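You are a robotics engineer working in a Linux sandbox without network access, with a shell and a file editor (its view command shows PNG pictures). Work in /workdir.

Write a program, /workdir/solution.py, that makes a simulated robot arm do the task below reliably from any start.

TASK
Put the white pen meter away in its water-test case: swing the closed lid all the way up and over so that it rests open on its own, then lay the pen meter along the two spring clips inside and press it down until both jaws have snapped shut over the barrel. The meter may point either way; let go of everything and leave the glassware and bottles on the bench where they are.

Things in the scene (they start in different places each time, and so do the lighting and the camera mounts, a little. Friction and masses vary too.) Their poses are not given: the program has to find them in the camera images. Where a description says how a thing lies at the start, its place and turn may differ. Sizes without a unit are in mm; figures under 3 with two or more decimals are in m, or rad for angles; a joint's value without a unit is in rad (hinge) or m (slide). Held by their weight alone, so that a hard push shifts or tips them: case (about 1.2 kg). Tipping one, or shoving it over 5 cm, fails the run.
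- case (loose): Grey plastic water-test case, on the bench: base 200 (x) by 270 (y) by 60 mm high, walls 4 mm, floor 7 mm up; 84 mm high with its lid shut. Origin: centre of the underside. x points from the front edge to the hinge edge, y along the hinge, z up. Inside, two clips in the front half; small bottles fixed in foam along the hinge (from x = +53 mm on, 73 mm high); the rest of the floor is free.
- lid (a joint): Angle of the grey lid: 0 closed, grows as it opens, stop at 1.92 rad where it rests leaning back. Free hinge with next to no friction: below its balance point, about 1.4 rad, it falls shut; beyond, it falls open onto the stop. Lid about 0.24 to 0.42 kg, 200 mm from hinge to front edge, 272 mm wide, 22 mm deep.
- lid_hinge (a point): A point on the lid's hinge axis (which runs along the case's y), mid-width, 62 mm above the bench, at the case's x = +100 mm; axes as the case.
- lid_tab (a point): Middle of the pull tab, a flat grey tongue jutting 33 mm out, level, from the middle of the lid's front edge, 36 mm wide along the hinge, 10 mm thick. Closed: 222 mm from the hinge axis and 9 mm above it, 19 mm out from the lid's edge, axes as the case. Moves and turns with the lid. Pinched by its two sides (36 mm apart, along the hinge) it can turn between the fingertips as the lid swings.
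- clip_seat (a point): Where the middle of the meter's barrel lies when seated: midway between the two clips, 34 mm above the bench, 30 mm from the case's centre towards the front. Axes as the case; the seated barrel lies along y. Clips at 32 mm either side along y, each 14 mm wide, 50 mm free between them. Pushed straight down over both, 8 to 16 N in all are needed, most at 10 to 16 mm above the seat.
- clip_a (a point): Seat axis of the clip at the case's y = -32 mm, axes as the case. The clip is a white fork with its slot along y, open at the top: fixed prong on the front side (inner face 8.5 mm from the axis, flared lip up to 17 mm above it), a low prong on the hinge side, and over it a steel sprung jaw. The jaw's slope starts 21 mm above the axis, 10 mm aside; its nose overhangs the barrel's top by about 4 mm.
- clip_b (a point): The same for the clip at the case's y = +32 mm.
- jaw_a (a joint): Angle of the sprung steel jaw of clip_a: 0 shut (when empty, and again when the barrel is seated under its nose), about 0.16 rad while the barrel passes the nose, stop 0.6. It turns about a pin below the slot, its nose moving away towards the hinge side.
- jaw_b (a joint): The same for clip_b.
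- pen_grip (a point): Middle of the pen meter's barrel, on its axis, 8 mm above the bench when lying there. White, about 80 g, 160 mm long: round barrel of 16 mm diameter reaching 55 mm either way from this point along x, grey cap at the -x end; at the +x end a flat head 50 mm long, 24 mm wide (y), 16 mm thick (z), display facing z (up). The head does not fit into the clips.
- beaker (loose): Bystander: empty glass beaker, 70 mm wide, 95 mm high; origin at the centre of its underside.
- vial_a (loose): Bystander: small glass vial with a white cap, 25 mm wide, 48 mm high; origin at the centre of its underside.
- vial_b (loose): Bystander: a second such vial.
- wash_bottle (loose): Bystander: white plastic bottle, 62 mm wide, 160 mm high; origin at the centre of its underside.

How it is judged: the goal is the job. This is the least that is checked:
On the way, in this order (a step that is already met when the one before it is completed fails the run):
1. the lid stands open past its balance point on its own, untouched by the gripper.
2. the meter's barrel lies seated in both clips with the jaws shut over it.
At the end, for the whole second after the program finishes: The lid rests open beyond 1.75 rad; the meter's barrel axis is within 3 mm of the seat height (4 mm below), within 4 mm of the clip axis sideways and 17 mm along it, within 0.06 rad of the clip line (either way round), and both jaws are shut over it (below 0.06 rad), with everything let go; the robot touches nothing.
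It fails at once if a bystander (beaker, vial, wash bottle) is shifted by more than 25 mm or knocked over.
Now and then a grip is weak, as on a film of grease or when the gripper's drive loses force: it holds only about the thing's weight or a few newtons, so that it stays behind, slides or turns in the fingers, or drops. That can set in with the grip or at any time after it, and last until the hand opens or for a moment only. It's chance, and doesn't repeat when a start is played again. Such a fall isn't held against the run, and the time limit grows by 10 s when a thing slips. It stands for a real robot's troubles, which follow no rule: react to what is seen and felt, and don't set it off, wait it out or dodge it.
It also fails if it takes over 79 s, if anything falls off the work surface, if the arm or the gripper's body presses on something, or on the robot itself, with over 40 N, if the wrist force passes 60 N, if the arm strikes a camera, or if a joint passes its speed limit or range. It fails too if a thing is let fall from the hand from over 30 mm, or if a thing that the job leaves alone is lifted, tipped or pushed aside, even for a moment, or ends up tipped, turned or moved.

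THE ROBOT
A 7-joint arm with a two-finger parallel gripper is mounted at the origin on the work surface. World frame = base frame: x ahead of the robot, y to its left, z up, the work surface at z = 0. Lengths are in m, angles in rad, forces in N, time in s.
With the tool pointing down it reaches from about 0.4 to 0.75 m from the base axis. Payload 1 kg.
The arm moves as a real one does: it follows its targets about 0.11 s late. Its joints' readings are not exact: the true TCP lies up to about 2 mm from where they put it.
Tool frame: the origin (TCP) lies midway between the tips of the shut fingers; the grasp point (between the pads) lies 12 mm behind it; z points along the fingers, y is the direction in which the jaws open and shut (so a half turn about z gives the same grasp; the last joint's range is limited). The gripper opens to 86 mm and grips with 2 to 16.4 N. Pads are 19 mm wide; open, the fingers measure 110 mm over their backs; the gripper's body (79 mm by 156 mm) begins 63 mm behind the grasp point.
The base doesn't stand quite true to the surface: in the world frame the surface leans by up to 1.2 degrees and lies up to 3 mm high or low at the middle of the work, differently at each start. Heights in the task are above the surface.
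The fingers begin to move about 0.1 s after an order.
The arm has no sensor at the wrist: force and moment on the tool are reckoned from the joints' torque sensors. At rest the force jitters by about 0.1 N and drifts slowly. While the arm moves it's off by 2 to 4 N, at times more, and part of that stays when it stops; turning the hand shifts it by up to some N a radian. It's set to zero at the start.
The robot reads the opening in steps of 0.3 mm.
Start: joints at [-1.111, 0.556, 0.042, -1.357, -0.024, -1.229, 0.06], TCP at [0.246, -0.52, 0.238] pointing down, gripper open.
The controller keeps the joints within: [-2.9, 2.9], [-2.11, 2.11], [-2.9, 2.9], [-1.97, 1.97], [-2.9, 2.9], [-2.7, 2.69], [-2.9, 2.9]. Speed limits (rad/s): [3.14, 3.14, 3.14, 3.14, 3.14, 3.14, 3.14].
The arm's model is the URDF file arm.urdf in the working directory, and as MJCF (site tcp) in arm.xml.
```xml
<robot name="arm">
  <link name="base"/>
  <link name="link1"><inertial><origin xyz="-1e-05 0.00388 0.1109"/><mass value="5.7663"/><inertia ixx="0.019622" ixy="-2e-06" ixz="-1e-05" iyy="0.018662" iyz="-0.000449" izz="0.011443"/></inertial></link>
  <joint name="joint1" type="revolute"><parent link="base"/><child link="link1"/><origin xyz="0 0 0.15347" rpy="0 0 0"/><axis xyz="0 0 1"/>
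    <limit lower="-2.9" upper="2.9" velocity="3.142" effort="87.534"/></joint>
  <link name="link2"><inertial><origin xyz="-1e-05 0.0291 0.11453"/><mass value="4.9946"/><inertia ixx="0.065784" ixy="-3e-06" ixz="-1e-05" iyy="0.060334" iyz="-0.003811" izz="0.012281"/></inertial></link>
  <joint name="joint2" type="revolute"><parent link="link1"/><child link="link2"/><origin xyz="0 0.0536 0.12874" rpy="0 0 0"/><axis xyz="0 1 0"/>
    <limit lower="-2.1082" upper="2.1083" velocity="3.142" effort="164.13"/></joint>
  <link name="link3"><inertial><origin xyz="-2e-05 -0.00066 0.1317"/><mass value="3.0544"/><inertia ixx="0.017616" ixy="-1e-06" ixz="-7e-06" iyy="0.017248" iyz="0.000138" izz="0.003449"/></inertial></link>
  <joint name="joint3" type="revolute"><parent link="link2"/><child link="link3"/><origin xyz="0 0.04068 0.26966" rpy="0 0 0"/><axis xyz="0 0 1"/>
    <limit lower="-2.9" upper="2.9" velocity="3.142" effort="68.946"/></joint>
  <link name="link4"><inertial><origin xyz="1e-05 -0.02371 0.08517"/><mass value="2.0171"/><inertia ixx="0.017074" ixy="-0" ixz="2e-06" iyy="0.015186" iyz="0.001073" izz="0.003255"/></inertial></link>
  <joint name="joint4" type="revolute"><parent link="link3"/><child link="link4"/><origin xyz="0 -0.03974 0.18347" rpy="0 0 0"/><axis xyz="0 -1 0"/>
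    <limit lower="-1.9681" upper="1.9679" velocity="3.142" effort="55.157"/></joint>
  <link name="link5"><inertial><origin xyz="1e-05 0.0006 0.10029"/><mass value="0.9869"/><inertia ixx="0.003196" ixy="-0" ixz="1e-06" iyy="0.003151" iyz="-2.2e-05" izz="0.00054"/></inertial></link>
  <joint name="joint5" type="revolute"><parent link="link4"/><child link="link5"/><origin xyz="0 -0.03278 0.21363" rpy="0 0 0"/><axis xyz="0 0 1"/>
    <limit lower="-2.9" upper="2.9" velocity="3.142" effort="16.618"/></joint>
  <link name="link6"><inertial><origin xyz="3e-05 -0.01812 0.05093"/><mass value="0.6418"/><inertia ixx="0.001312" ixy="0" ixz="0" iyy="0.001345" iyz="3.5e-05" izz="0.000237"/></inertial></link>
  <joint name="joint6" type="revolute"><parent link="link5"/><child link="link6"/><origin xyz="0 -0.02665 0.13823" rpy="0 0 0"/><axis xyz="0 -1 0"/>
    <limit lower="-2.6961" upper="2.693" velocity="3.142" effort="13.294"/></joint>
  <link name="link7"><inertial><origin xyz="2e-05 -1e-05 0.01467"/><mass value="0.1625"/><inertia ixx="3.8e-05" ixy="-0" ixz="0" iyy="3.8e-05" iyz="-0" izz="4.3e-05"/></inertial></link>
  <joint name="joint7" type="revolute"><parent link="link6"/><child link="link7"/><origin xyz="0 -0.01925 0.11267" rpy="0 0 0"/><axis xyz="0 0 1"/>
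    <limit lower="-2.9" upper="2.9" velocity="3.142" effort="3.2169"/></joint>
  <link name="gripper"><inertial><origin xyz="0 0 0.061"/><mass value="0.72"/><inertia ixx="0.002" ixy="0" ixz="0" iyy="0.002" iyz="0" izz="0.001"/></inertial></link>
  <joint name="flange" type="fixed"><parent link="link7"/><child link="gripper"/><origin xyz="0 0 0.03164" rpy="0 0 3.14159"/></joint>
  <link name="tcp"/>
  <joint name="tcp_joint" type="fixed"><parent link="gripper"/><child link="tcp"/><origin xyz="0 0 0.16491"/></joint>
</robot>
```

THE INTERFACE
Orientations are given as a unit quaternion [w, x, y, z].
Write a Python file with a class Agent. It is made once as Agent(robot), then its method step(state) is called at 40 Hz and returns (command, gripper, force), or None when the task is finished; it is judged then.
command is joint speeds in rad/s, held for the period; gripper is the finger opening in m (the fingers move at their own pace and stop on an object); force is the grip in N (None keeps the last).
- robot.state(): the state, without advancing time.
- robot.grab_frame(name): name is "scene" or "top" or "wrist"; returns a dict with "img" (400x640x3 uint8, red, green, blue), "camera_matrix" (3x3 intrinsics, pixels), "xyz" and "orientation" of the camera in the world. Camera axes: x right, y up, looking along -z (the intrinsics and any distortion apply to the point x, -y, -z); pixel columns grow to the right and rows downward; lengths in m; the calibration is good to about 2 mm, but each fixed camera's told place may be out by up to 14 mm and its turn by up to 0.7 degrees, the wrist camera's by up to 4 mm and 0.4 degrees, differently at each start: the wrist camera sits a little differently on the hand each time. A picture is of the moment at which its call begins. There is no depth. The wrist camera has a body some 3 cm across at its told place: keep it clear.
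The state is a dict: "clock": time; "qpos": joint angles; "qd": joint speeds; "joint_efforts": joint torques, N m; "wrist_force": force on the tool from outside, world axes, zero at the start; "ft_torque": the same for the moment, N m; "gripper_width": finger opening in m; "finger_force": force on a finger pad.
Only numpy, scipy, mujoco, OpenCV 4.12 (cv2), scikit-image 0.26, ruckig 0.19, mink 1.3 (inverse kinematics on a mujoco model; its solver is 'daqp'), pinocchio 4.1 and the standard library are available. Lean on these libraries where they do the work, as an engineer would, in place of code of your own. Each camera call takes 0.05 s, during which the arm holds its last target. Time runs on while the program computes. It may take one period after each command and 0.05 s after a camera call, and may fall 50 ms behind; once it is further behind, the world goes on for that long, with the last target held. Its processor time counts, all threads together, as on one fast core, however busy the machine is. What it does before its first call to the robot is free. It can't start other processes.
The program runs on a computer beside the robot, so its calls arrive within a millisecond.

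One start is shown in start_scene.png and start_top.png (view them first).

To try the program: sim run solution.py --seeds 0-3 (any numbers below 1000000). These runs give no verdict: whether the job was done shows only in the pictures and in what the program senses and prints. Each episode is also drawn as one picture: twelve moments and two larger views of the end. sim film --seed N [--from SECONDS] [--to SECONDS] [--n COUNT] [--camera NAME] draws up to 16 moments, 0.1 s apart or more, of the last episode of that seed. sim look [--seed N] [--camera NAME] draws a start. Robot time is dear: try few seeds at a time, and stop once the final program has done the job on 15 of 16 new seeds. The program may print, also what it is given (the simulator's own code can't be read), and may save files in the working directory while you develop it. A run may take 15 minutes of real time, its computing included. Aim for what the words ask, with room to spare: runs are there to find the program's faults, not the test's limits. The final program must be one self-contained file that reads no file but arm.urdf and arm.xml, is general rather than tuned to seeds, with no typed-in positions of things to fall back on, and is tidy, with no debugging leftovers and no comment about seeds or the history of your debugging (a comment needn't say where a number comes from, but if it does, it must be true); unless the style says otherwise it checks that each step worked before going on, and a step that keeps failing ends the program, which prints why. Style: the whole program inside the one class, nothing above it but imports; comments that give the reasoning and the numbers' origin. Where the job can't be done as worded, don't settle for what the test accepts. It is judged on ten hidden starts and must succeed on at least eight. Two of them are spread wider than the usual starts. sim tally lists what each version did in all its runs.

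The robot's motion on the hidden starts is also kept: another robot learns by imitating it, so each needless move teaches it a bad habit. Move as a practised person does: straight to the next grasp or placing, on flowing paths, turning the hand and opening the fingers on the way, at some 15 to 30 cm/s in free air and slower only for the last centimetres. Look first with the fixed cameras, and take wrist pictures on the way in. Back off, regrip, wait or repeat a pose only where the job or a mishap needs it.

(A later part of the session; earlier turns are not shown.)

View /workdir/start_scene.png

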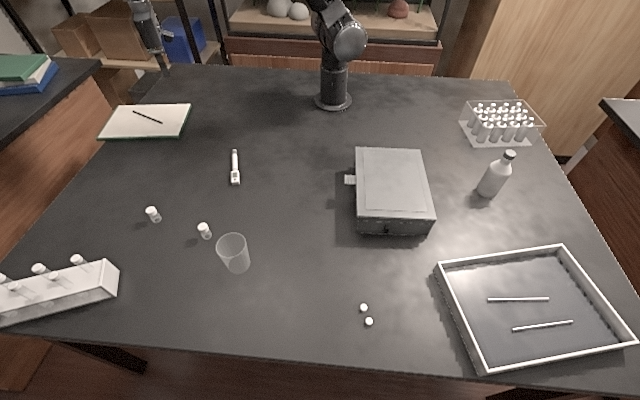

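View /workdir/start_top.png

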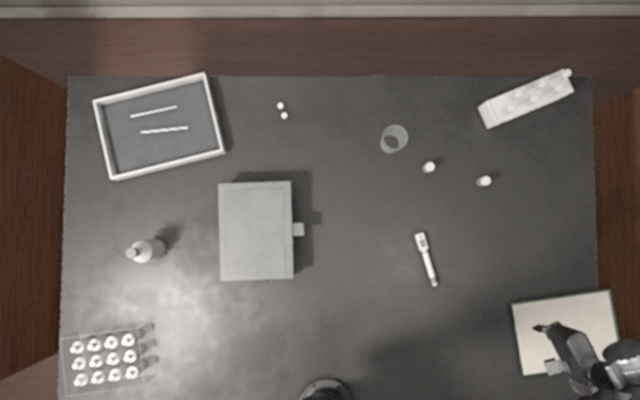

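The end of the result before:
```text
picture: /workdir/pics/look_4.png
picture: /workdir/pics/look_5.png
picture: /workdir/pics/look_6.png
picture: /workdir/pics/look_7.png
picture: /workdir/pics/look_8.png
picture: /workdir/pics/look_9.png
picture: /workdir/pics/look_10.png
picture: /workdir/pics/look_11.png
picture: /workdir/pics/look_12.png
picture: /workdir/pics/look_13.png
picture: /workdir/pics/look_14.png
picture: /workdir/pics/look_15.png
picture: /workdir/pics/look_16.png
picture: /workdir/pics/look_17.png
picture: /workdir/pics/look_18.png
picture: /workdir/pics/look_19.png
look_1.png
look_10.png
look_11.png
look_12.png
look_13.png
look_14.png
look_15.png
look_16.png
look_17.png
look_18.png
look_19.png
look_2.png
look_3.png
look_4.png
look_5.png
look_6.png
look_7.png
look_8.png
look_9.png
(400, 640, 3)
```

```bash
cd /workdir; python -c "
import cv2,numpy as np
im=[cv2.resize(cv2.imread(f'pics/look_{s}.png'),(480,300),interpolation=cv2.INTER_AREA) for s in range(4,20)]
cv2.imwrite('m.png',np.vstack([np.hstack(im[i*4:i*4+4]) for i in range(4)]))"; sim look --seed 20 --camera wrist
```

View /workdir/m.png

View /workdir/pics/look_20.png

```text
picture: /workdir/pics/look_20.png
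```

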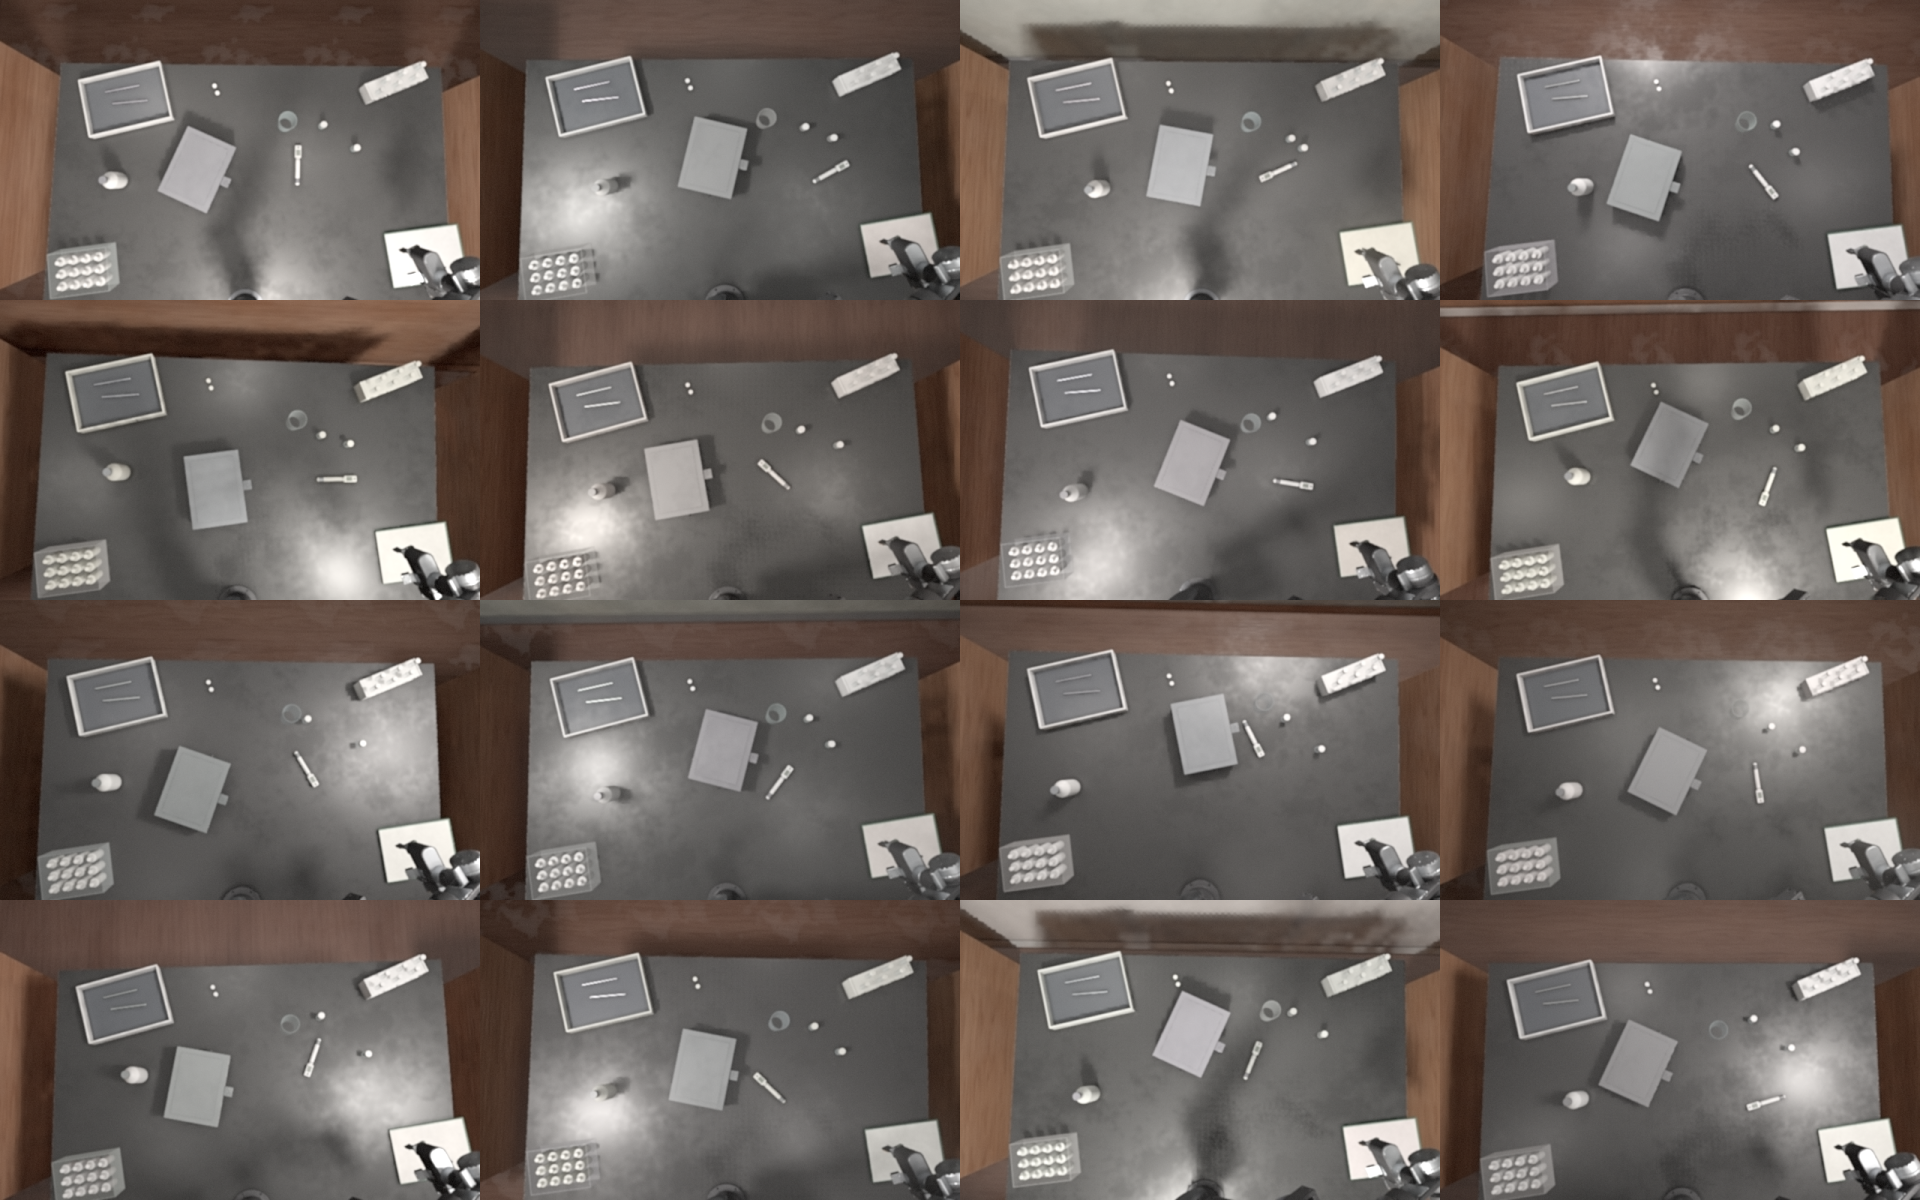

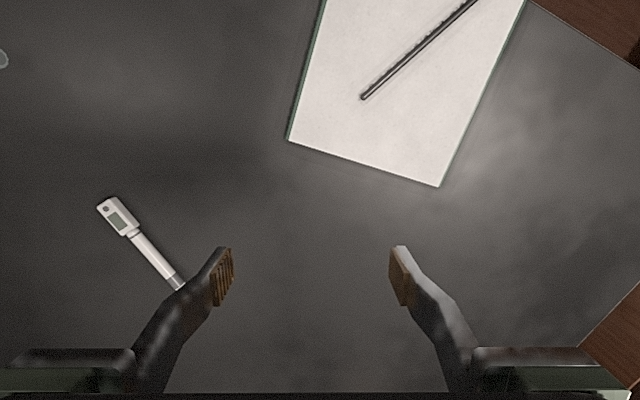

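```bash
cd /workdir; mkdir -p data; cat > grab.py <<'E'
import numpy as np, pickle, time, os
class Agent:
    def __init__(s, robot): s.r=robot
    def step(s, st):
        d={n:s.r.grab_frame(n) for n in ("scene","top","wrist")}
        d['state']=st
        for n in ("scene","top","wrist"): print(n,{k:v for k,v in d[n].items() if k!='img'})
        print(st, [a for a in dir(s.r) if not a.startswith('_')])
        pickle.dump(d,open(f'data/g_{time.time():.3f}.pkl','wb'))
        return None
E
sim run grab.py --seeds 0-1; ls data pics
```

```text
seed 0: ran (1.45 s)
  peaks (forces smoothed over 0.04 s; joint_speed as a share of its limit): {'wrist_N': 1.52, 'joint_speed': 0.01}
  printed:
    scene {'camera_matrix': array([[296.67341337,   0.        , 323.23000567],
           [  0.        , 296.67341337, 199.92892812],
           [  0.        ,   0.        ,   1.        ]]), 'xyz': array([1.11134966, 0.04627599, 0.7319096 ]), 'orientation': array([0.64394202, 0.23535078, 0.2345894 , 0.68914186])}
    top {'camera_matrix': array([[404.80125277,   0.        , 318.13384799],
           [  0.        , 404.80125277, 204.06429208],
           [  0.        ,   0.        ,   1.        ]]), 'xyz': array([0.51572537, 0.00516202, 1.21403012]), 'orientation': array([-0.70184316, -0.02993056,  0.02350108,  0.7113143 ])}
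    wrist {'camera_matrix': array([[291.49781013,   0.        , 318.97474964],
           [  0.        , 291.49781013, 200.75234504],
           [  0.        ,   0.        ,   1.        ]]), 'xyz': array([ 0.27577237, -0.59179884,  0.37363326]), 'orientation': array([-0.21697053,  0.03427859, -0.15742145,  0.96279139])}
    {'clock': 0.0, 'qpos': array([-1.11127962,  0.56682995,  0.04391799, -1.36638229, -0.02121842,
           -1.22947988,  0.06034838]), 'qd': array([-0.00532493,  0.00814364, -0.00182499, -0.00626714,  0.00191509,
            0.00363974,  0.00044466]), 'joint_efforts': array([-2.31513293e-01, -2.94919363e+01, -1.70454373e+00,  8.98261642e+00,
           -6.32793802e-01, -9.41129089e-02,  2.37017173e-02]), 'wrist_force': array([0., 0., 0.]), 'ft_torque': array([-0.00231423, -0.00149693, -0.00348097]), 'finger_force': 0.0, 'gripper_width': 0.08559499999999999} ['Unreachable', 'grab_frame', 'state']
seed 1: ran (1.45 s)
  peaks (forces smoothed over 0.04 s; joint_speed as a share of its limit): {'wrist_N': 0.21, 'joint_speed': 0.0}
  printed:
    scene {'camera_matrix': array([[296.67341337,   0.        , 323.23000567],
           [  0.        , 296.67341337, 199.92892812],
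           [  0.        ,   0.        ,   1.        ]]), 'xyz': array([1.12856968, 0.0360878 , 0.6741508 ]), 'orientation': array([0.65927705, 0.24987993, 0.245155  , 0.66544182])}
    top {'camera_matrix': array([[404.80125277,   0.        , 318.13384799],
           [  0.        , 404.80125277, 204.06429208],
           [  0.        ,   0.        ,   1.        ]]), 'xyz': array([0.50823031, 0.03361482, 1.22760161]), 'orientation': array([-0.69950255, -0.02666667,  0.02274049,  0.71377023])}
    wrist {'camera_matrix': array([[291.49781013,   0.        , 318.97474964],
           [  0.        , 291.49781013, 200.75234504],
           [  0.        ,   0.        ,   1.        ]]), 'xyz': array([ 0.27626534, -0.59295537,  0.38261611]), 'orientation': array([-0.21712447,  0.03204911, -0.14962603,  0.96407566])}
    {'clock': 0.0, 'qpos': array([-1.11185479,  0.55589231,  0.04331181, -1.35716123, -0.02174436,
           -1.22938888,  0.06028579]), 'qd': array([-0.00562233, -0.00033563,  0.0008099 ,  0.00372391, -0.00010249,
            0.00248803,  0.00108898]), 'joint_efforts': array([ 3.90873452e-01, -3.97948173e+01, -1.50599573e+00,  1.26354527e+01,
           -5.79763293e-01, -5.31370807e-02,  2.35004846e-02]), 'wrist_force': array([0., 0., 0.]), 'ft_torque': array([ 0.00343505, -0.00785925,  0.00232524]), 'finger_force': 0.0, 'gripper_width': 0.08559499999999999} ['Unreachable', 'grab_frame', 'state']
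2 run
data:
g_1799188585.525.pkl
g_1799188586.182.pkl

pics:
look_1.png
look_10.png
look_11.png
look_12.png
look_13.png
look_14.png
look_15.png
look_16.png
look_17.png
look_18.png
look_19.png
look_2.png
look_20.png
look_3.png
look_4.png
look_5.png
look_6.png
look_7.png
look_8.png
look_9.png
```

```bash
cd /workdir; cat > t1.py <<'E'
import pickle,glob,numpy as np,mujoco,cv2
from scipy.spatial.transform import Rotation as R
np.set_printoptions(precision=4,suppress=True)
m=mujoco.MjModel.from_xml_path('arm.xml');d=mujoco.MjData(m)
for f in sorted(glob.glob('data/g_*')):
    D=pickle.load(open(f,'rb'));d.qpos[:]=D['state']['qpos'];mujoco.mj_forward(m,d)
    p=d.site_xpos[0];Rt=d.site_xmat[0].reshape(3,3);print(p);print(Rt)
    w=D['wrist'];Rc=R.from_quat(w['orientation'],scalar_first=True).as_matrix()
    print(Rt.T@(w['xyz']-p));print(Rt.T@Rc)
    print(d.xpos)
cv2.imwrite('m.png',np.vstack([cv2.resize(D['top']['img'][100:330,150:520,::-1],None,fx=3.5,fy=3.5,interpolation=cv2.INTER_CUBIC),cv2.resize(D['scene']['img'][100:280,100:470,::-1],None,fx=3.5,fy=3.5,interpolation=cv2.INTER_CUBIC)]))
E
python t1.py; python -c "import scipy,mujoco;print(scipy.__version__,mujoco.__version__)"
```

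View /workdir/m.png

```text
[ 0.2471 -0.5191  0.2382]
[[ 0.4284 -0.9036  0.0019]
 [-0.9036 -0.4284  0.0014]
 [-0.0005 -0.0023 -1.    ]]
[ 0.0792  0.005  -0.1445]
[[-0.0002  0.9533  0.302 ]
 [ 1.     -0.0001  0.0009]
 [ 0.0008  0.302  -0.9533]]
[[ 0.      0.      0.    ]
 [ 0.      0.      0.1535]
 [ 0.0481  0.0237  0.2822]
 [ 0.1476 -0.0858  0.5113]
 [ 0.1555 -0.1915  0.6662]
 [ 0.2239 -0.3834  0.5939]
 [ 0.2634 -0.5103  0.5475]
 [ 0.2467 -0.5194  0.4348]
 [ 0.2468 -0.5193  0.4031]]
[ 0.2458 -0.5148  0.2289]
[[ 0.4293 -0.9031 -0.0067]
 [-0.9029 -0.4293  0.0198]
 [-0.0207 -0.0025 -0.9998]]
[ 0.0794  0.0056 -0.1465]
[[-0.0008  0.9545  0.2983]
 [ 1.      0.0008  0.0001]
 [-0.0002  0.2983 -0.9545]]
[[ 0.      0.      0.    ]
 [ 0.      0.      0.1535]
 [ 0.048   0.0238  0.2822]
 [ 0.1487 -0.088   0.5097]
 [ 0.1575 -0.1952  0.6635]
 [ 0.2254 -0.3856  0.5871]
 [ 0.2647 -0.5116  0.5381]
 [ 0.2471 -0.5187  0.4254]
 [ 0.2469 -0.518   0.3937]]
1.16.1 3.10.0
```

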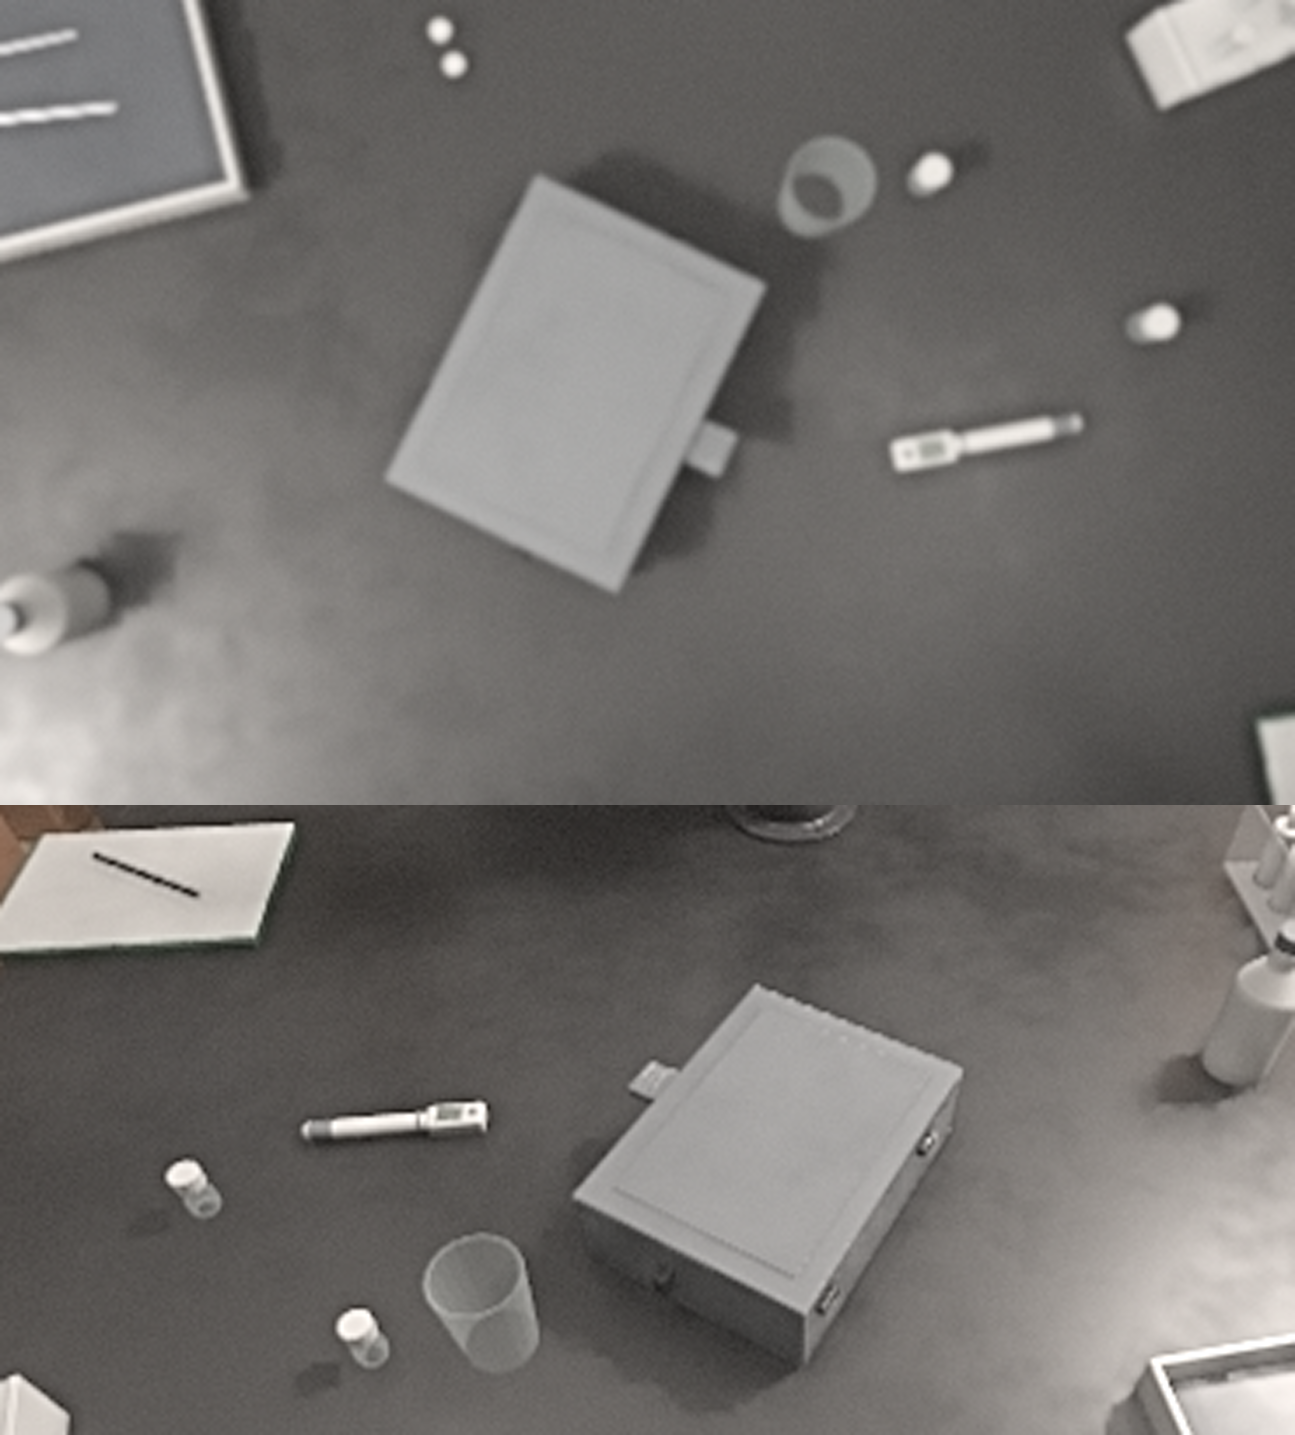

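```bash
cd /workdir; mkdir -p looks; for s in $(seq 4 19); do cp pics/look_$s.png looks/top_$s.png; done; for s in $(seq 20 43); do sim look --seed $s --camera wrist >/dev/null; mv pics/look_$s.png looks/wrist_$s.png; done; python -c "
import cv2,numpy as np
im=[]
for s in range(20,32):
    a=cv2.imread(f'looks/wrist_{s}.png')
    im.append(cv2.resize(np.hstack([a[230:325,190:250],a[230:325,370:430]]),None,fx=4,fy=4,interpolation=cv2.INTER_CUBIC))
cv2.imwrite('m.png',cv2.convertScaleAbs(np.vstack([np.hstack(im[i*4:i*4+4]) for i in range(3)]),alpha=1.6))"
```

View /workdir/m.png

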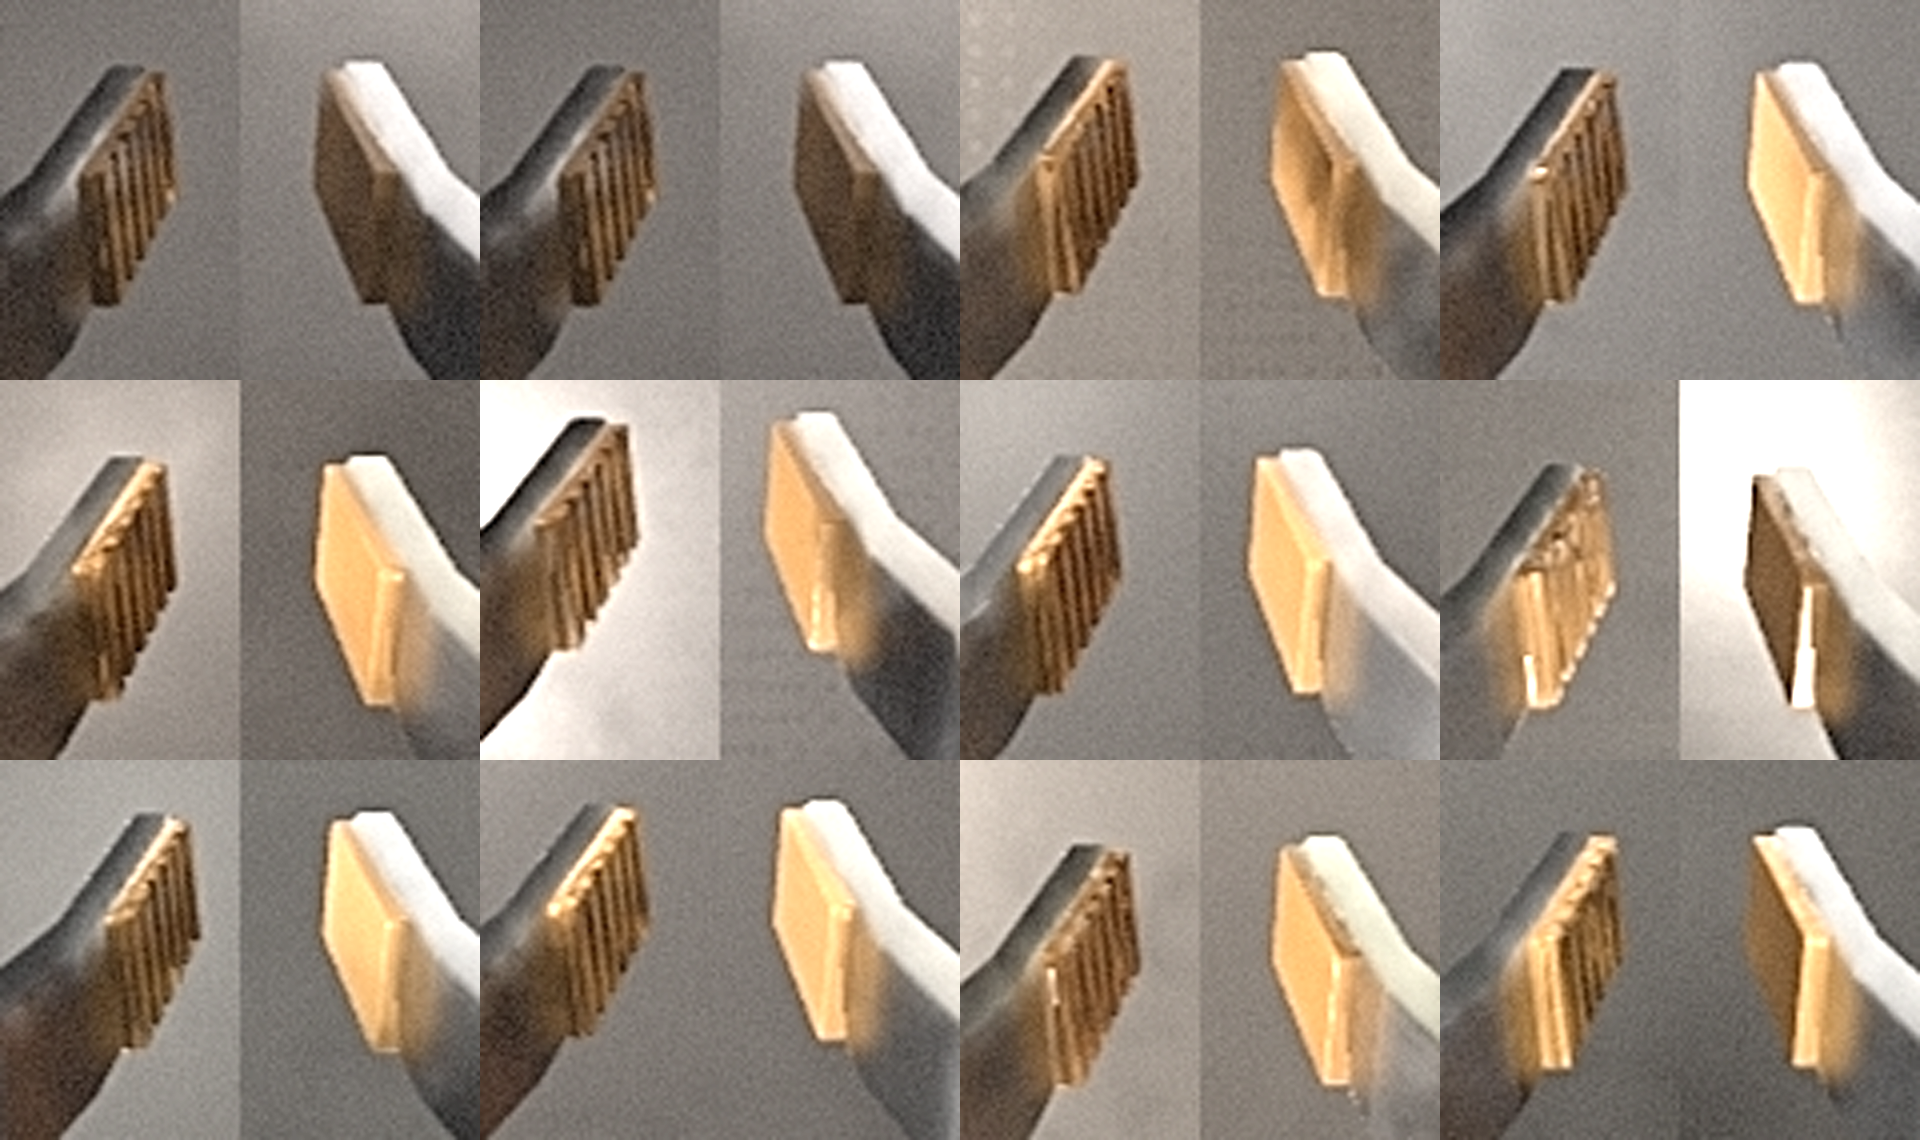

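```bash
cd /workdir; for s in $(seq 20 75); do sim look --seed $s --camera top >/dev/null; mv pics/look_$s.png looks/top_$s.png; done
cat > t2.py <<'E'
import pickle,glob,numpy as np,mujoco,cv2,time
from scipy.spatial.transform import Rotation as R
cv2.setNumThreads(1)
np.set_printoptions(precision=3,suppress=True)
m=mujoco.MjModel.from_xml_path('arm.xml');d=mujoco.MjData(m)
def proj(f,P):
    Rc=R.from_quat(f['orientation'],scalar_first=True).as_matrix()*[1,-1,-1]
    c=(P-f['xyz'])@Rc; u=c@f['camera_matrix'].T; return u[...,:2]/u[...,2:]
out=[]
for f in sorted(glob.glob('data/g_*')):
    D=pickle.load(open(f,'rb'));d.qpos[:]=D['state']['qpos'];mujoco.mj_forward(m,d)
    p=d.site_xpos[0];Rt=d.site_xmat[0].reshape(3,3)
    a=cv2.convertScaleAbs(cv2.resize(D['wrist']['img'][230:325,190:430,::-1],None,fx=8,fy=8,interpolation=cv2.INTER_CUBIC),alpha=1.6)
    for s in(-1,1):
        P=np.array([[x,s*.0428,z] for x,z in((.0095,0),(-.0095,0),(-.0095,-.024),(.0095,-.024))])
        u=(proj(D['wrist'],p+P@Rt.T)-[190,230]+.5)*8
        cv2.polylines(a,[u.astype(np.int32)],True,(0,255,0))
    out.append(a)
cv2.imwrite('m2.png',np.vstack(out))
def plan(f,z,c,ang,n,res):
    Rc=R.from_quat(f['orientation'],scalar_first=True).as_matrix()*[1,-1,-1]
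    ex=np.array([np.cos(ang),np.sin(ang),0])*res;ey=np.array([-np.sin(ang),np.cos(ang),0])*res
    o=np.array([*c,z])-(ex+ey)*(n-1)/2
    H=f['camera_matrix']@Rc.T@np.c_[ex,ey,o-f['xyz']]
    return cv2.warpPerspective(f['g'],H,(n,n),flags=cv2.INTER_LINEAR|cv2.WARP_INVERSE_MAP,borderMode=cv2.BORDER_REPLICATE),o,ex,ey
def sh(a,dx,dy,m): return a[m+dy:a.shape[0]-m+dy,m+dx:a.shape[1]-m+dx]
def case(f):
    best=[]
    for ang in np.radians(np.arange(0,180,3)):
        im,o,ex,ey=plan(f,.084,(.55,0),ang,260,.004)
        gx=cv2.blur(np.clip(cv2.Sobel(im,-1,1,0,scale=.125),-8,8),(1,61));gy=cv2.blur(np.clip(cv2.Sobel(im,-1,0,1,scale=.125),-8,8),(45,1))
        S=sum(np.sqrt(np.abs(e)) for e in (sh(gx,-25,0,35),sh(gx,25,0,35),sh(gy,0,-34,35),sh(gy,0,34,35)))
        _,v,_,(i,j)=cv2.minMaxLoc(S);best.append((v,*(o+ex*(i+35)+ey*(j+35))[:2],ang))
    best=np.array(sorted(best,reverse=True)); b=best[0]
    oth=best[np.linalg.norm(best[:,1:3]-b[1:3],axis=1)>.05]
    return b,oth[0,0]
def pen(f):
    best=[]
    for ang in np.radians(np.arange(0,180,6)):
        im,o,ex,ey=plan(f,.010,(.55,0),ang,260,.004)
        a=cv2.blur(im,(5,3));M=26
        ridge=a-np.maximum(np.roll(a,5,0),np.roll(a,-5,0))
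        r=np.sqrt(np.maximum(ridge,0))
        S=sum(sh(r,k,0,M) for k in range(-15,16,5))/7-.5*np.maximum(sh(r,-25,0,M),sh(r,25,0,M))
        _,v,_,(i,j)=cv2.minMaxLoc(S);best.append((v,*(o+ex*(i+M)+ey*(j+M))[:2],ang))
        cv2.circle(S,(i,j),25,0,-1)
        _,v,_,(i,j)=cv2.minMaxLoc(S);best.append((v,*(o+ex*(i+M)+ey*(j+M))[:2],ang))
    best=np.array(sorted(best,reverse=True)); b=best[0]
    oth=best[np.linalg.norm(best[:,1:3]-b[1:3],axis=1)>.08]
    return b,oth[0,0]
f=D['top'];ims=[]
for s in range(4,76):
    a=cv2.imread(f'looks/top_{s}.png');f['g']=cv2.cvtColor(a,cv2.COLOR_BGR2GRAY).astype(np.float32)
    t=time.time();b,o=case(f);t1=time.time();p,po=pen(f)
    print(s,b,round(o,1),'r %.2f'%np.hypot(*b[1:3]),p,round(po,1),'r %.2f'%np.hypot(*p[1:3]),'%.2f %.2f'%(t1-t,time.time()-t1))
    cv2.circle(a,proj(f,np.r_[b[1:3],.084]).astype(int),6,(0,0,255),-1);cv2.circle(a,proj(f,np.r_[p[1:3],.01]).astype(int),4,(0,255,0),-1)
    ims.append(cv2.resize(a[70:350,110:550],None,fx=.5,fy=.5,interpolation=cv2.INTER_AREA))
cv2.imwrite('m.png',np.vstack([np.hstack(ims[i*8:i*8+8]) for i in range(9)]))
E
python t2.py
```

View /workdir/m.png

View /workdir/m2.png

```text
4 [11.314  0.547  0.174  1.152] 10.1 r 0.57 [10.399  0.735  0.357  1.885] 10.2 r 0.82 0.05 0.02
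5 [11.314  0.587  0.038  1.309] 8.7 r 0.59 [10.265  0.53  -0.434  2.094] 8.5 r 0.69 0.05 0.02
6 [11.314  0.562  0.085  1.361] 9.0 r 0.57 [10.305  0.527 -0.288  1.99 ] 10.0 r 0.60 0.05 0.02
7 [11.314  0.515  0.144  1.257] 9.2 r 0.53 [10.705  0.488 -0.319  0.628] 7.3 r 0.58 0.05 0.02
8 [11.307  0.473  0.102  1.676] 8.8 r 0.48 [10.359  0.5   -0.378  1.571] 9.0 r 0.63 0.05 0.02
9 [11.314  0.508  0.174  1.728] 9.1 r 0.54 [10.418  0.523 -0.194  0.838] 6.9 r 0.56 0.05 0.02
10 [11.314  0.568  0.042  1.204] 7.4 r 0.57 [10.015  0.479 -0.363  1.361] 9.2 r 0.60 0.05 0.02
11 [11.303  0.637  0.052  1.1  ] 10.3 r 0.64 [10.687  0.461 -0.331  2.827] 10.4 r 0.57 0.05 0.02
12 [11.314  0.473  0.186  1.204] 9.0 r 0.51 [ 9.855  0.534 -0.256  0.524] 9.8 r 0.59 0.05 0.02
13 [11.314  0.615  0.001  1.309] 9.6 r 0.61 [10.177  0.494 -0.224  2.513] 7.3 r 0.54 0.05 0.02
14 [11.29   0.672 -0.005  1.78 ] 7.7 r 0.67 [10.661  0.656 -0.204  0.419] 9.1 r 0.69 0.05 0.02
15 [11.303  0.539  0.062  1.1  ] 10.0 r 0.54 [ 9.426  0.478 -0.295  0.105] 8.8 r 0.56 0.05 0.02
16 [11.314  0.482  0.172  1.361] 10.8 r 0.51 [10.248  0.576 -0.276  2.827] 8.6 r 0.64 0.05 0.02
17 [11.314  0.548  0.076  1.361] 9.3 r 0.55 [ 9.928  0.471 -0.174  0.838] 7.8 r 0.50 0.05 0.02
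18 [11.314  0.676  0.041  1.1  ] 10.1 r 0.68 [10.641  0.743  0.486  1.885] 10.5 r 0.89 0.05 0.02
19 [11.286  0.567  0.17   1.152] 8.8 r 0.59 [8.707 0.85  0.339 0.314] 8.5 r 0.92 0.05 0.02
mv: cannot stat 'pics/look_20.png': No such file or directory
mv: cannot stat 'pics/look_21.png': No such file or directory
mv: cannot stat 'pics/look_22.png': No such file or directory
mv: cannot stat 'pics/look_23.png': No such file or directory
mv: cannot stat 'pics/look_24.png': No such file or directory
mv: cannot stat 'pics/look_25.png': No such file or directory
mv: cannot stat 'pics/look_26.png': No such file or directory
mv: cannot stat 'pics/look_27.png': No such file or directory
mv: cannot stat 'pics/look_28.png': No such file or directory
mv: cannot stat 'pics/look_29.png': No such file or directory
mv: cannot stat 'pics/look_30.png': No such file or directory
mv: cannot stat 'pics/look_31.png': No such file or directory
mv: cannot stat 'pics/look_32.png': No such file or directory
mv: cannot stat 'pics/look_33.png': No such file or directory
mv: cannot stat 'pics/look_34.png': No such file or directory
mv: cannot stat 'pics/look_35.png': No such file or directory
mv: cannot stat 'pics/look_36.png': No such file or directory
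mv: cannot stat 'pics/look_37.png': No such file or directory
mv: cannot stat 'pics/look_38.png': No such file or directory
mv: cannot stat 'pics/look_39.png': No such file or directory
mv: cannot stat 'pics/look_40.png': No such file or directory
mv: cannot stat 'pics/look_41.png': No such file or directory
mv: cannot stat 'pics/look_42.png': No such file or directory
mv: cannot stat 'pics/look_43.png': No such file or directory
[ WARN:0@1.662] global loadsave.cpp:275 findDecoder imread_('looks/top_20.png'): can't open/read file: check file path/integrity
Traceback (most recent call last):
  File "/workdir/t2.py", line 53, in <module>
    a=cv2.imread(f'looks/top_{s}.png');f['g']=cv2.cvtColor(a,cv2.COLOR_BGR2GRAY).astype(np.float32)
                                              ~~~~~~~~~~~~^^^^^^^^^^^^^^^^^^^^^^
cv2.error: OpenCV(4.12.0) /io/opencv/modules/imgproc/src/color.cpp:199: error: (-215:Assertion failed) !_src.empty() in function 'cvtColor'
```

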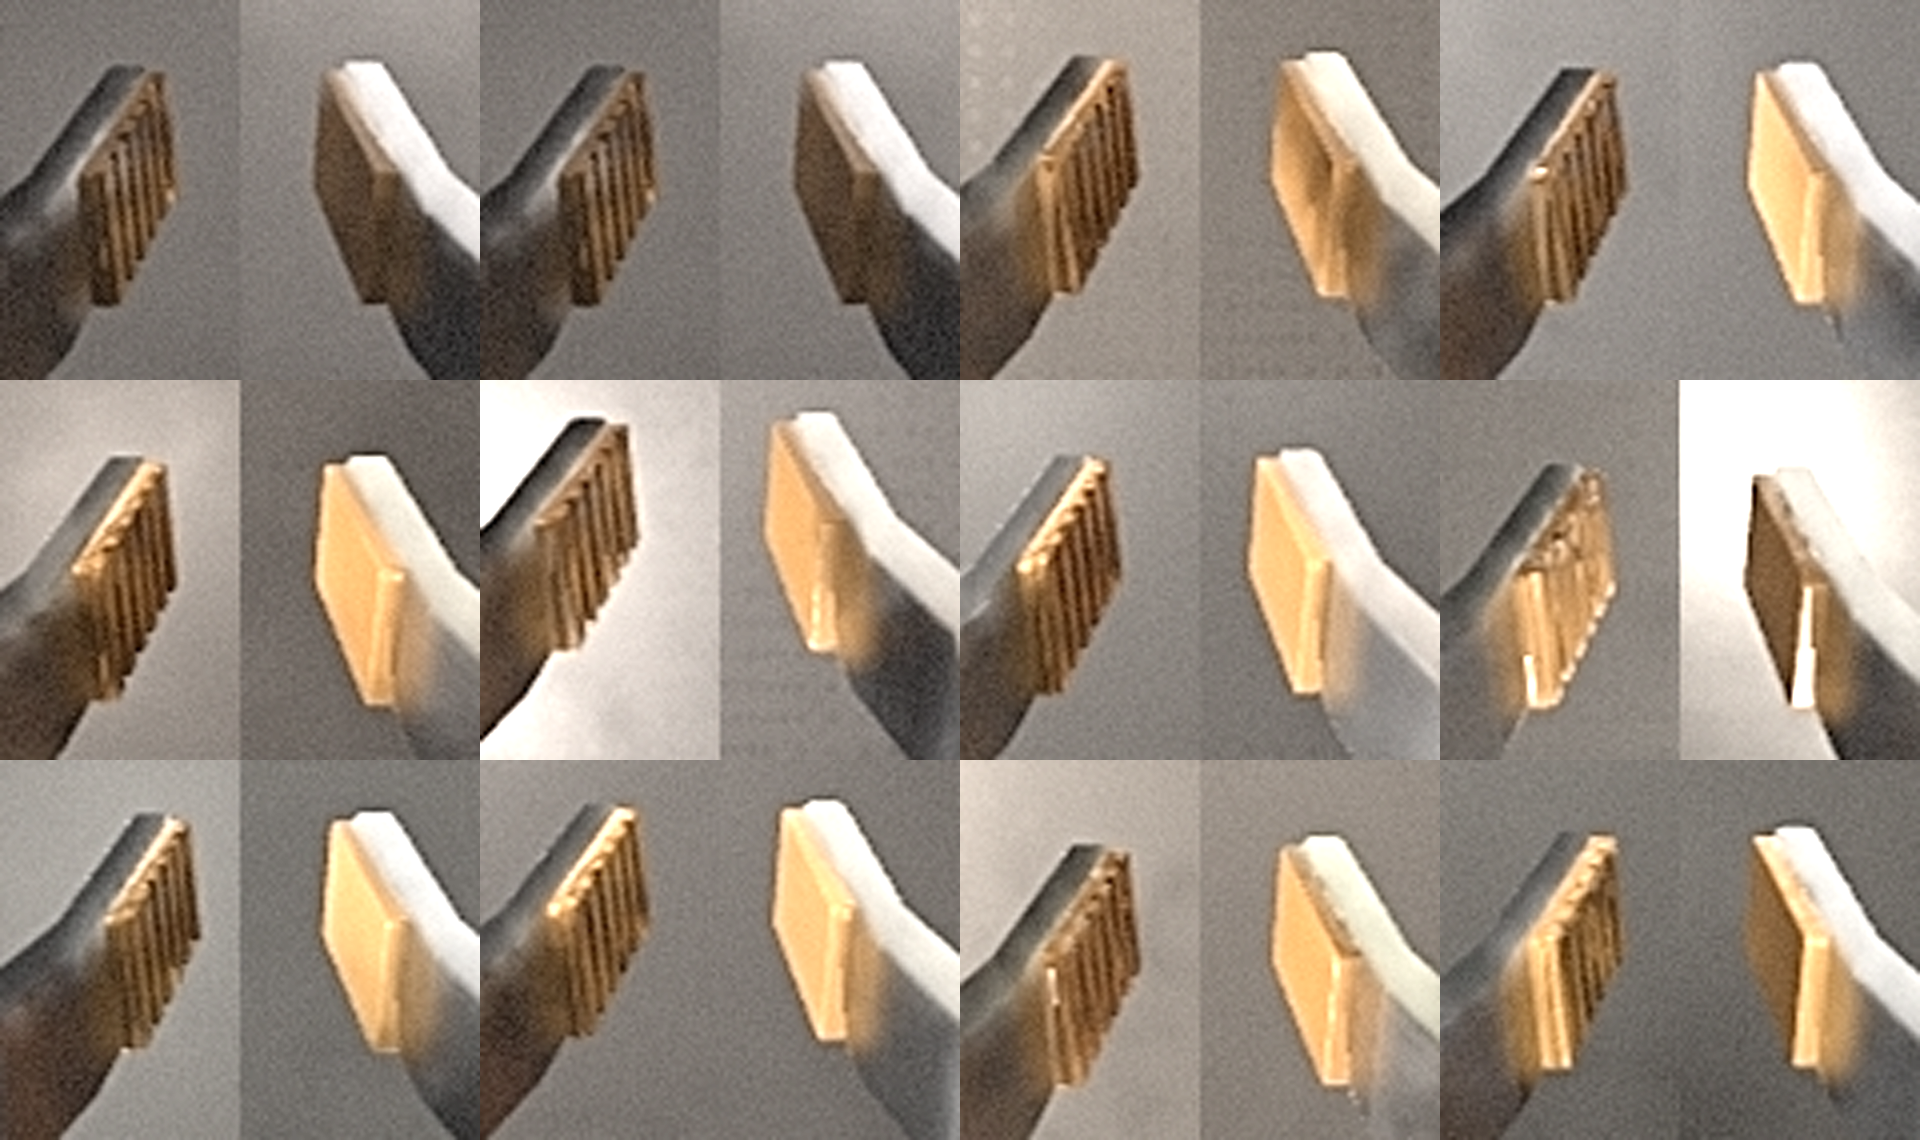

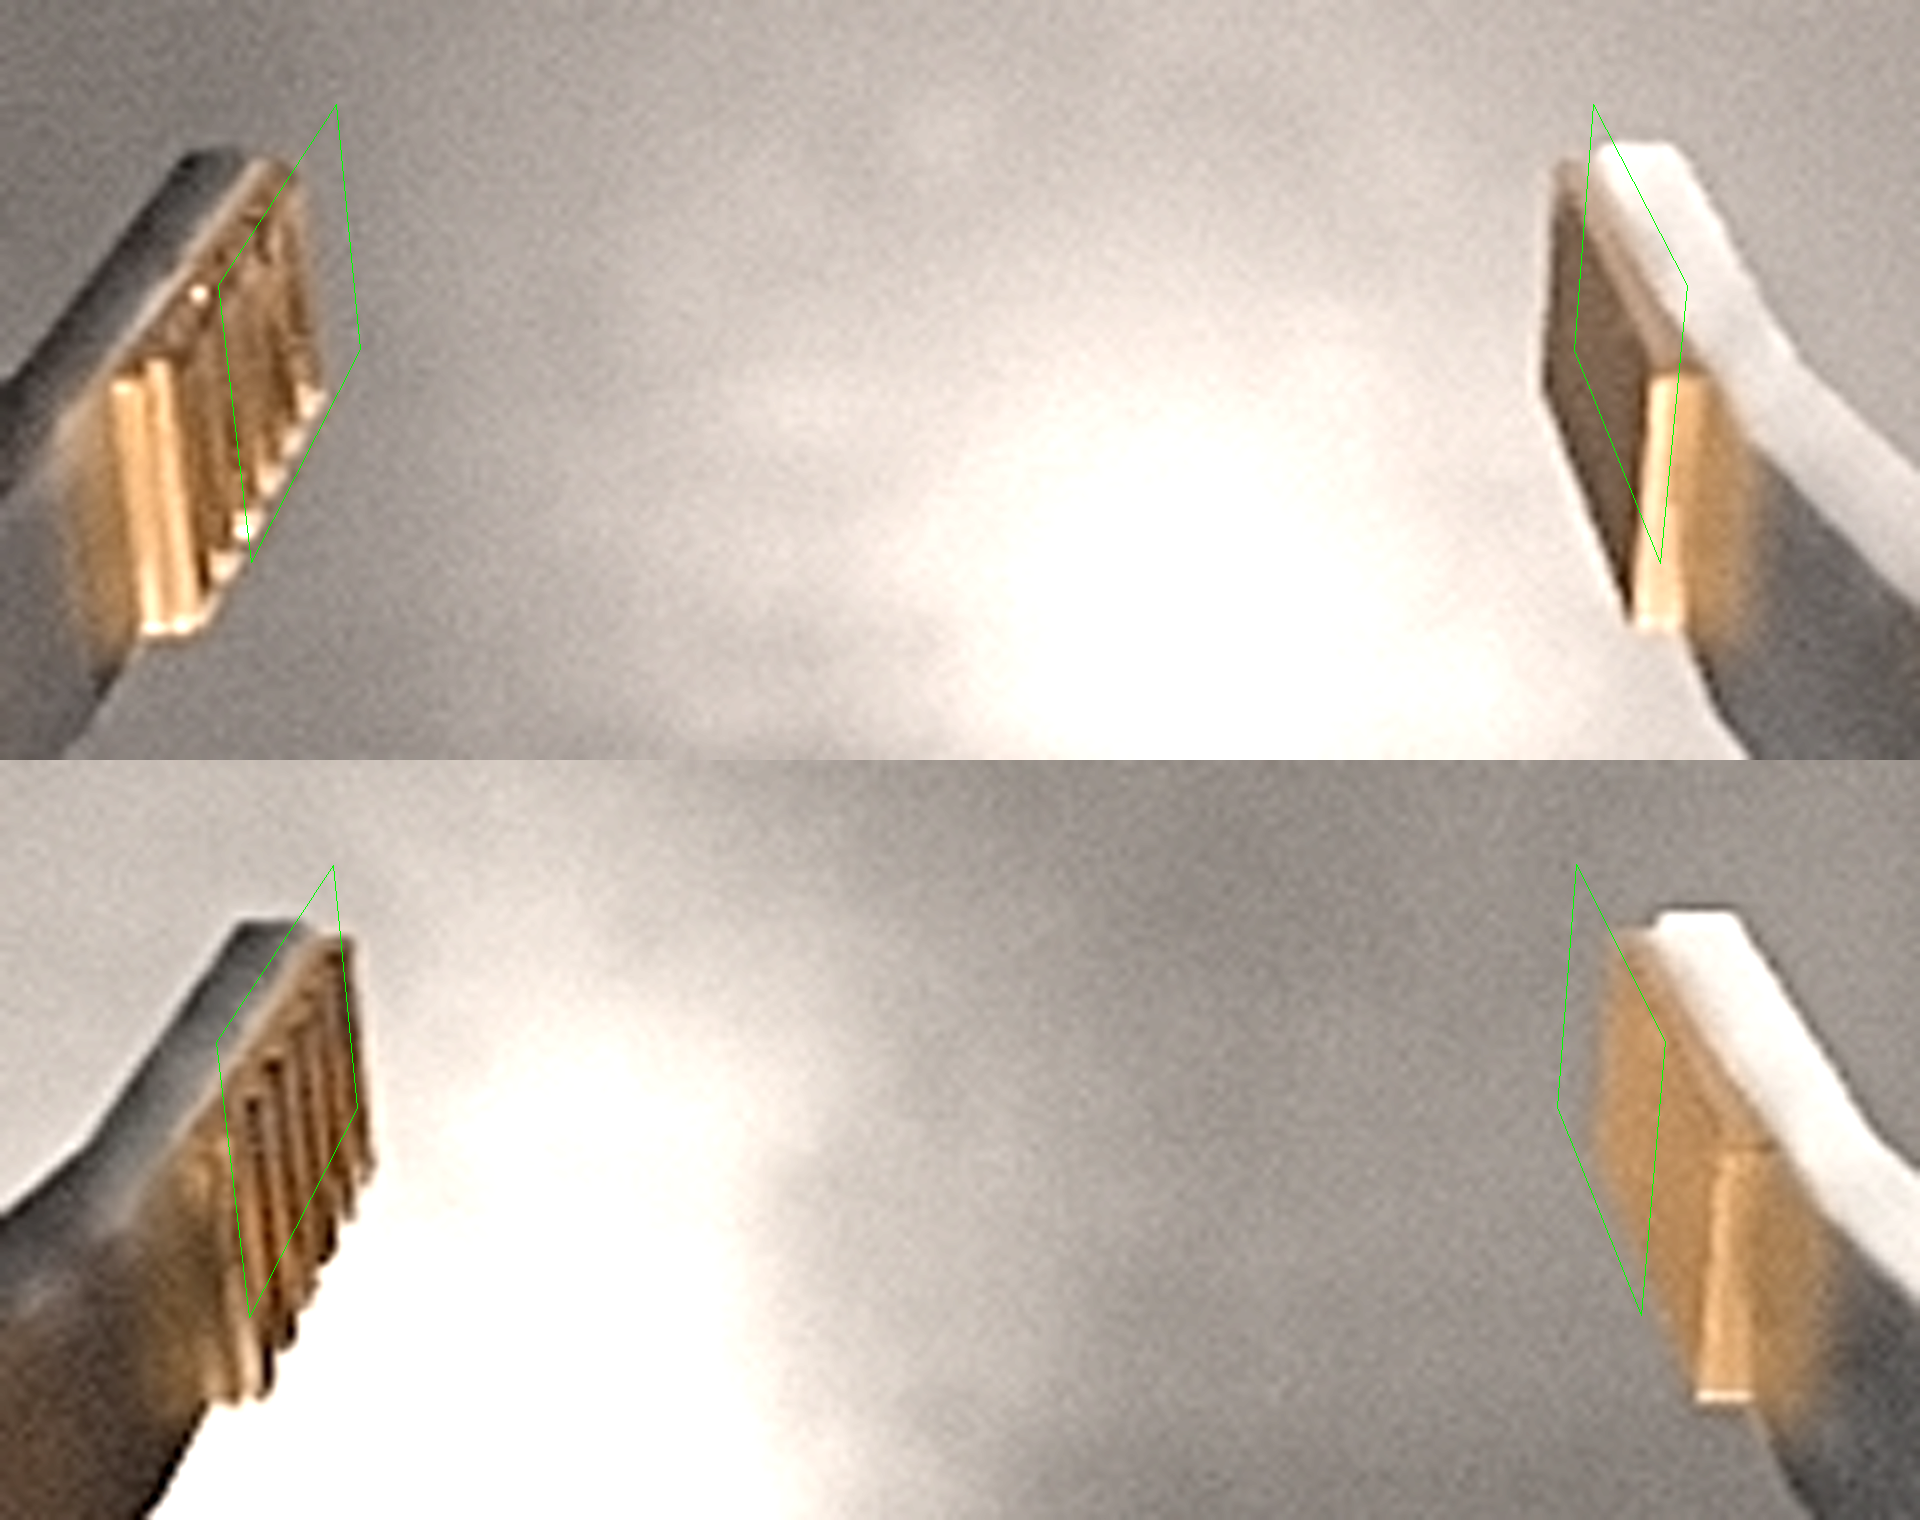

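```bash
cd /workdir; ls pics looks | tr '\n' ' '; sim look --seed 21 --camera top
```

```text
looks: top_10.png top_11.png top_12.png top_13.png top_14.png top_15.png top_16.png top_17.png top_18.png top_19.png top_4.png top_44.png top_45.png top_46.png top_47.png top_48.png top_49.png top_5.png top_50.png top_51.png top_52.png top_53.png top_54.png top_55.png top_56.png top_57.png top_58.png top_59.png top_6.png top_60.png top_61.png top_62.png top_63.png top_64.png top_65.png top_66.png top_67.png top_68.png top_69.png top_7.png top_70.png top_71.png top_72.png top_73.png top_74.png top_75.png top_8.png top_9.png wrist_20.png wrist_21.png wrist_22.png wrist_23.png wrist_24.png wrist_25.png wrist_26.png wrist_27.png wrist_28.png wrist_29.png wrist_30.png wrist_31.png wrist_32.png wrist_33.png wrist_34.png wrist_35.png wrist_36.png wrist_37.png wrist_38.png wrist_39.png wrist_40.png wrist_41.png wrist_42.png wrist_43.png  pics: look_1.png look_10.png look_100.png look_11.png look_12.png look_13.png look_14.png look_15.png look_16.png look_17.png look_18.png look_19.png look_2.png look_3.png look_4.png look_5.png look_6.png look_7.png look_76.png look_77.png look_78.png look_79.png look_8.png look_80.png look_81.png look_82.png look_83.png look_84.png look_85.png look_86.png look_87.png look_88.png look_89.png look_9.png look_90.png look_91.png look_92.png look_93.png look_94.png look_95.png look_96.png look_97.png look_98.png look_99.png picture: /workdir/pics/look_101.png
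```

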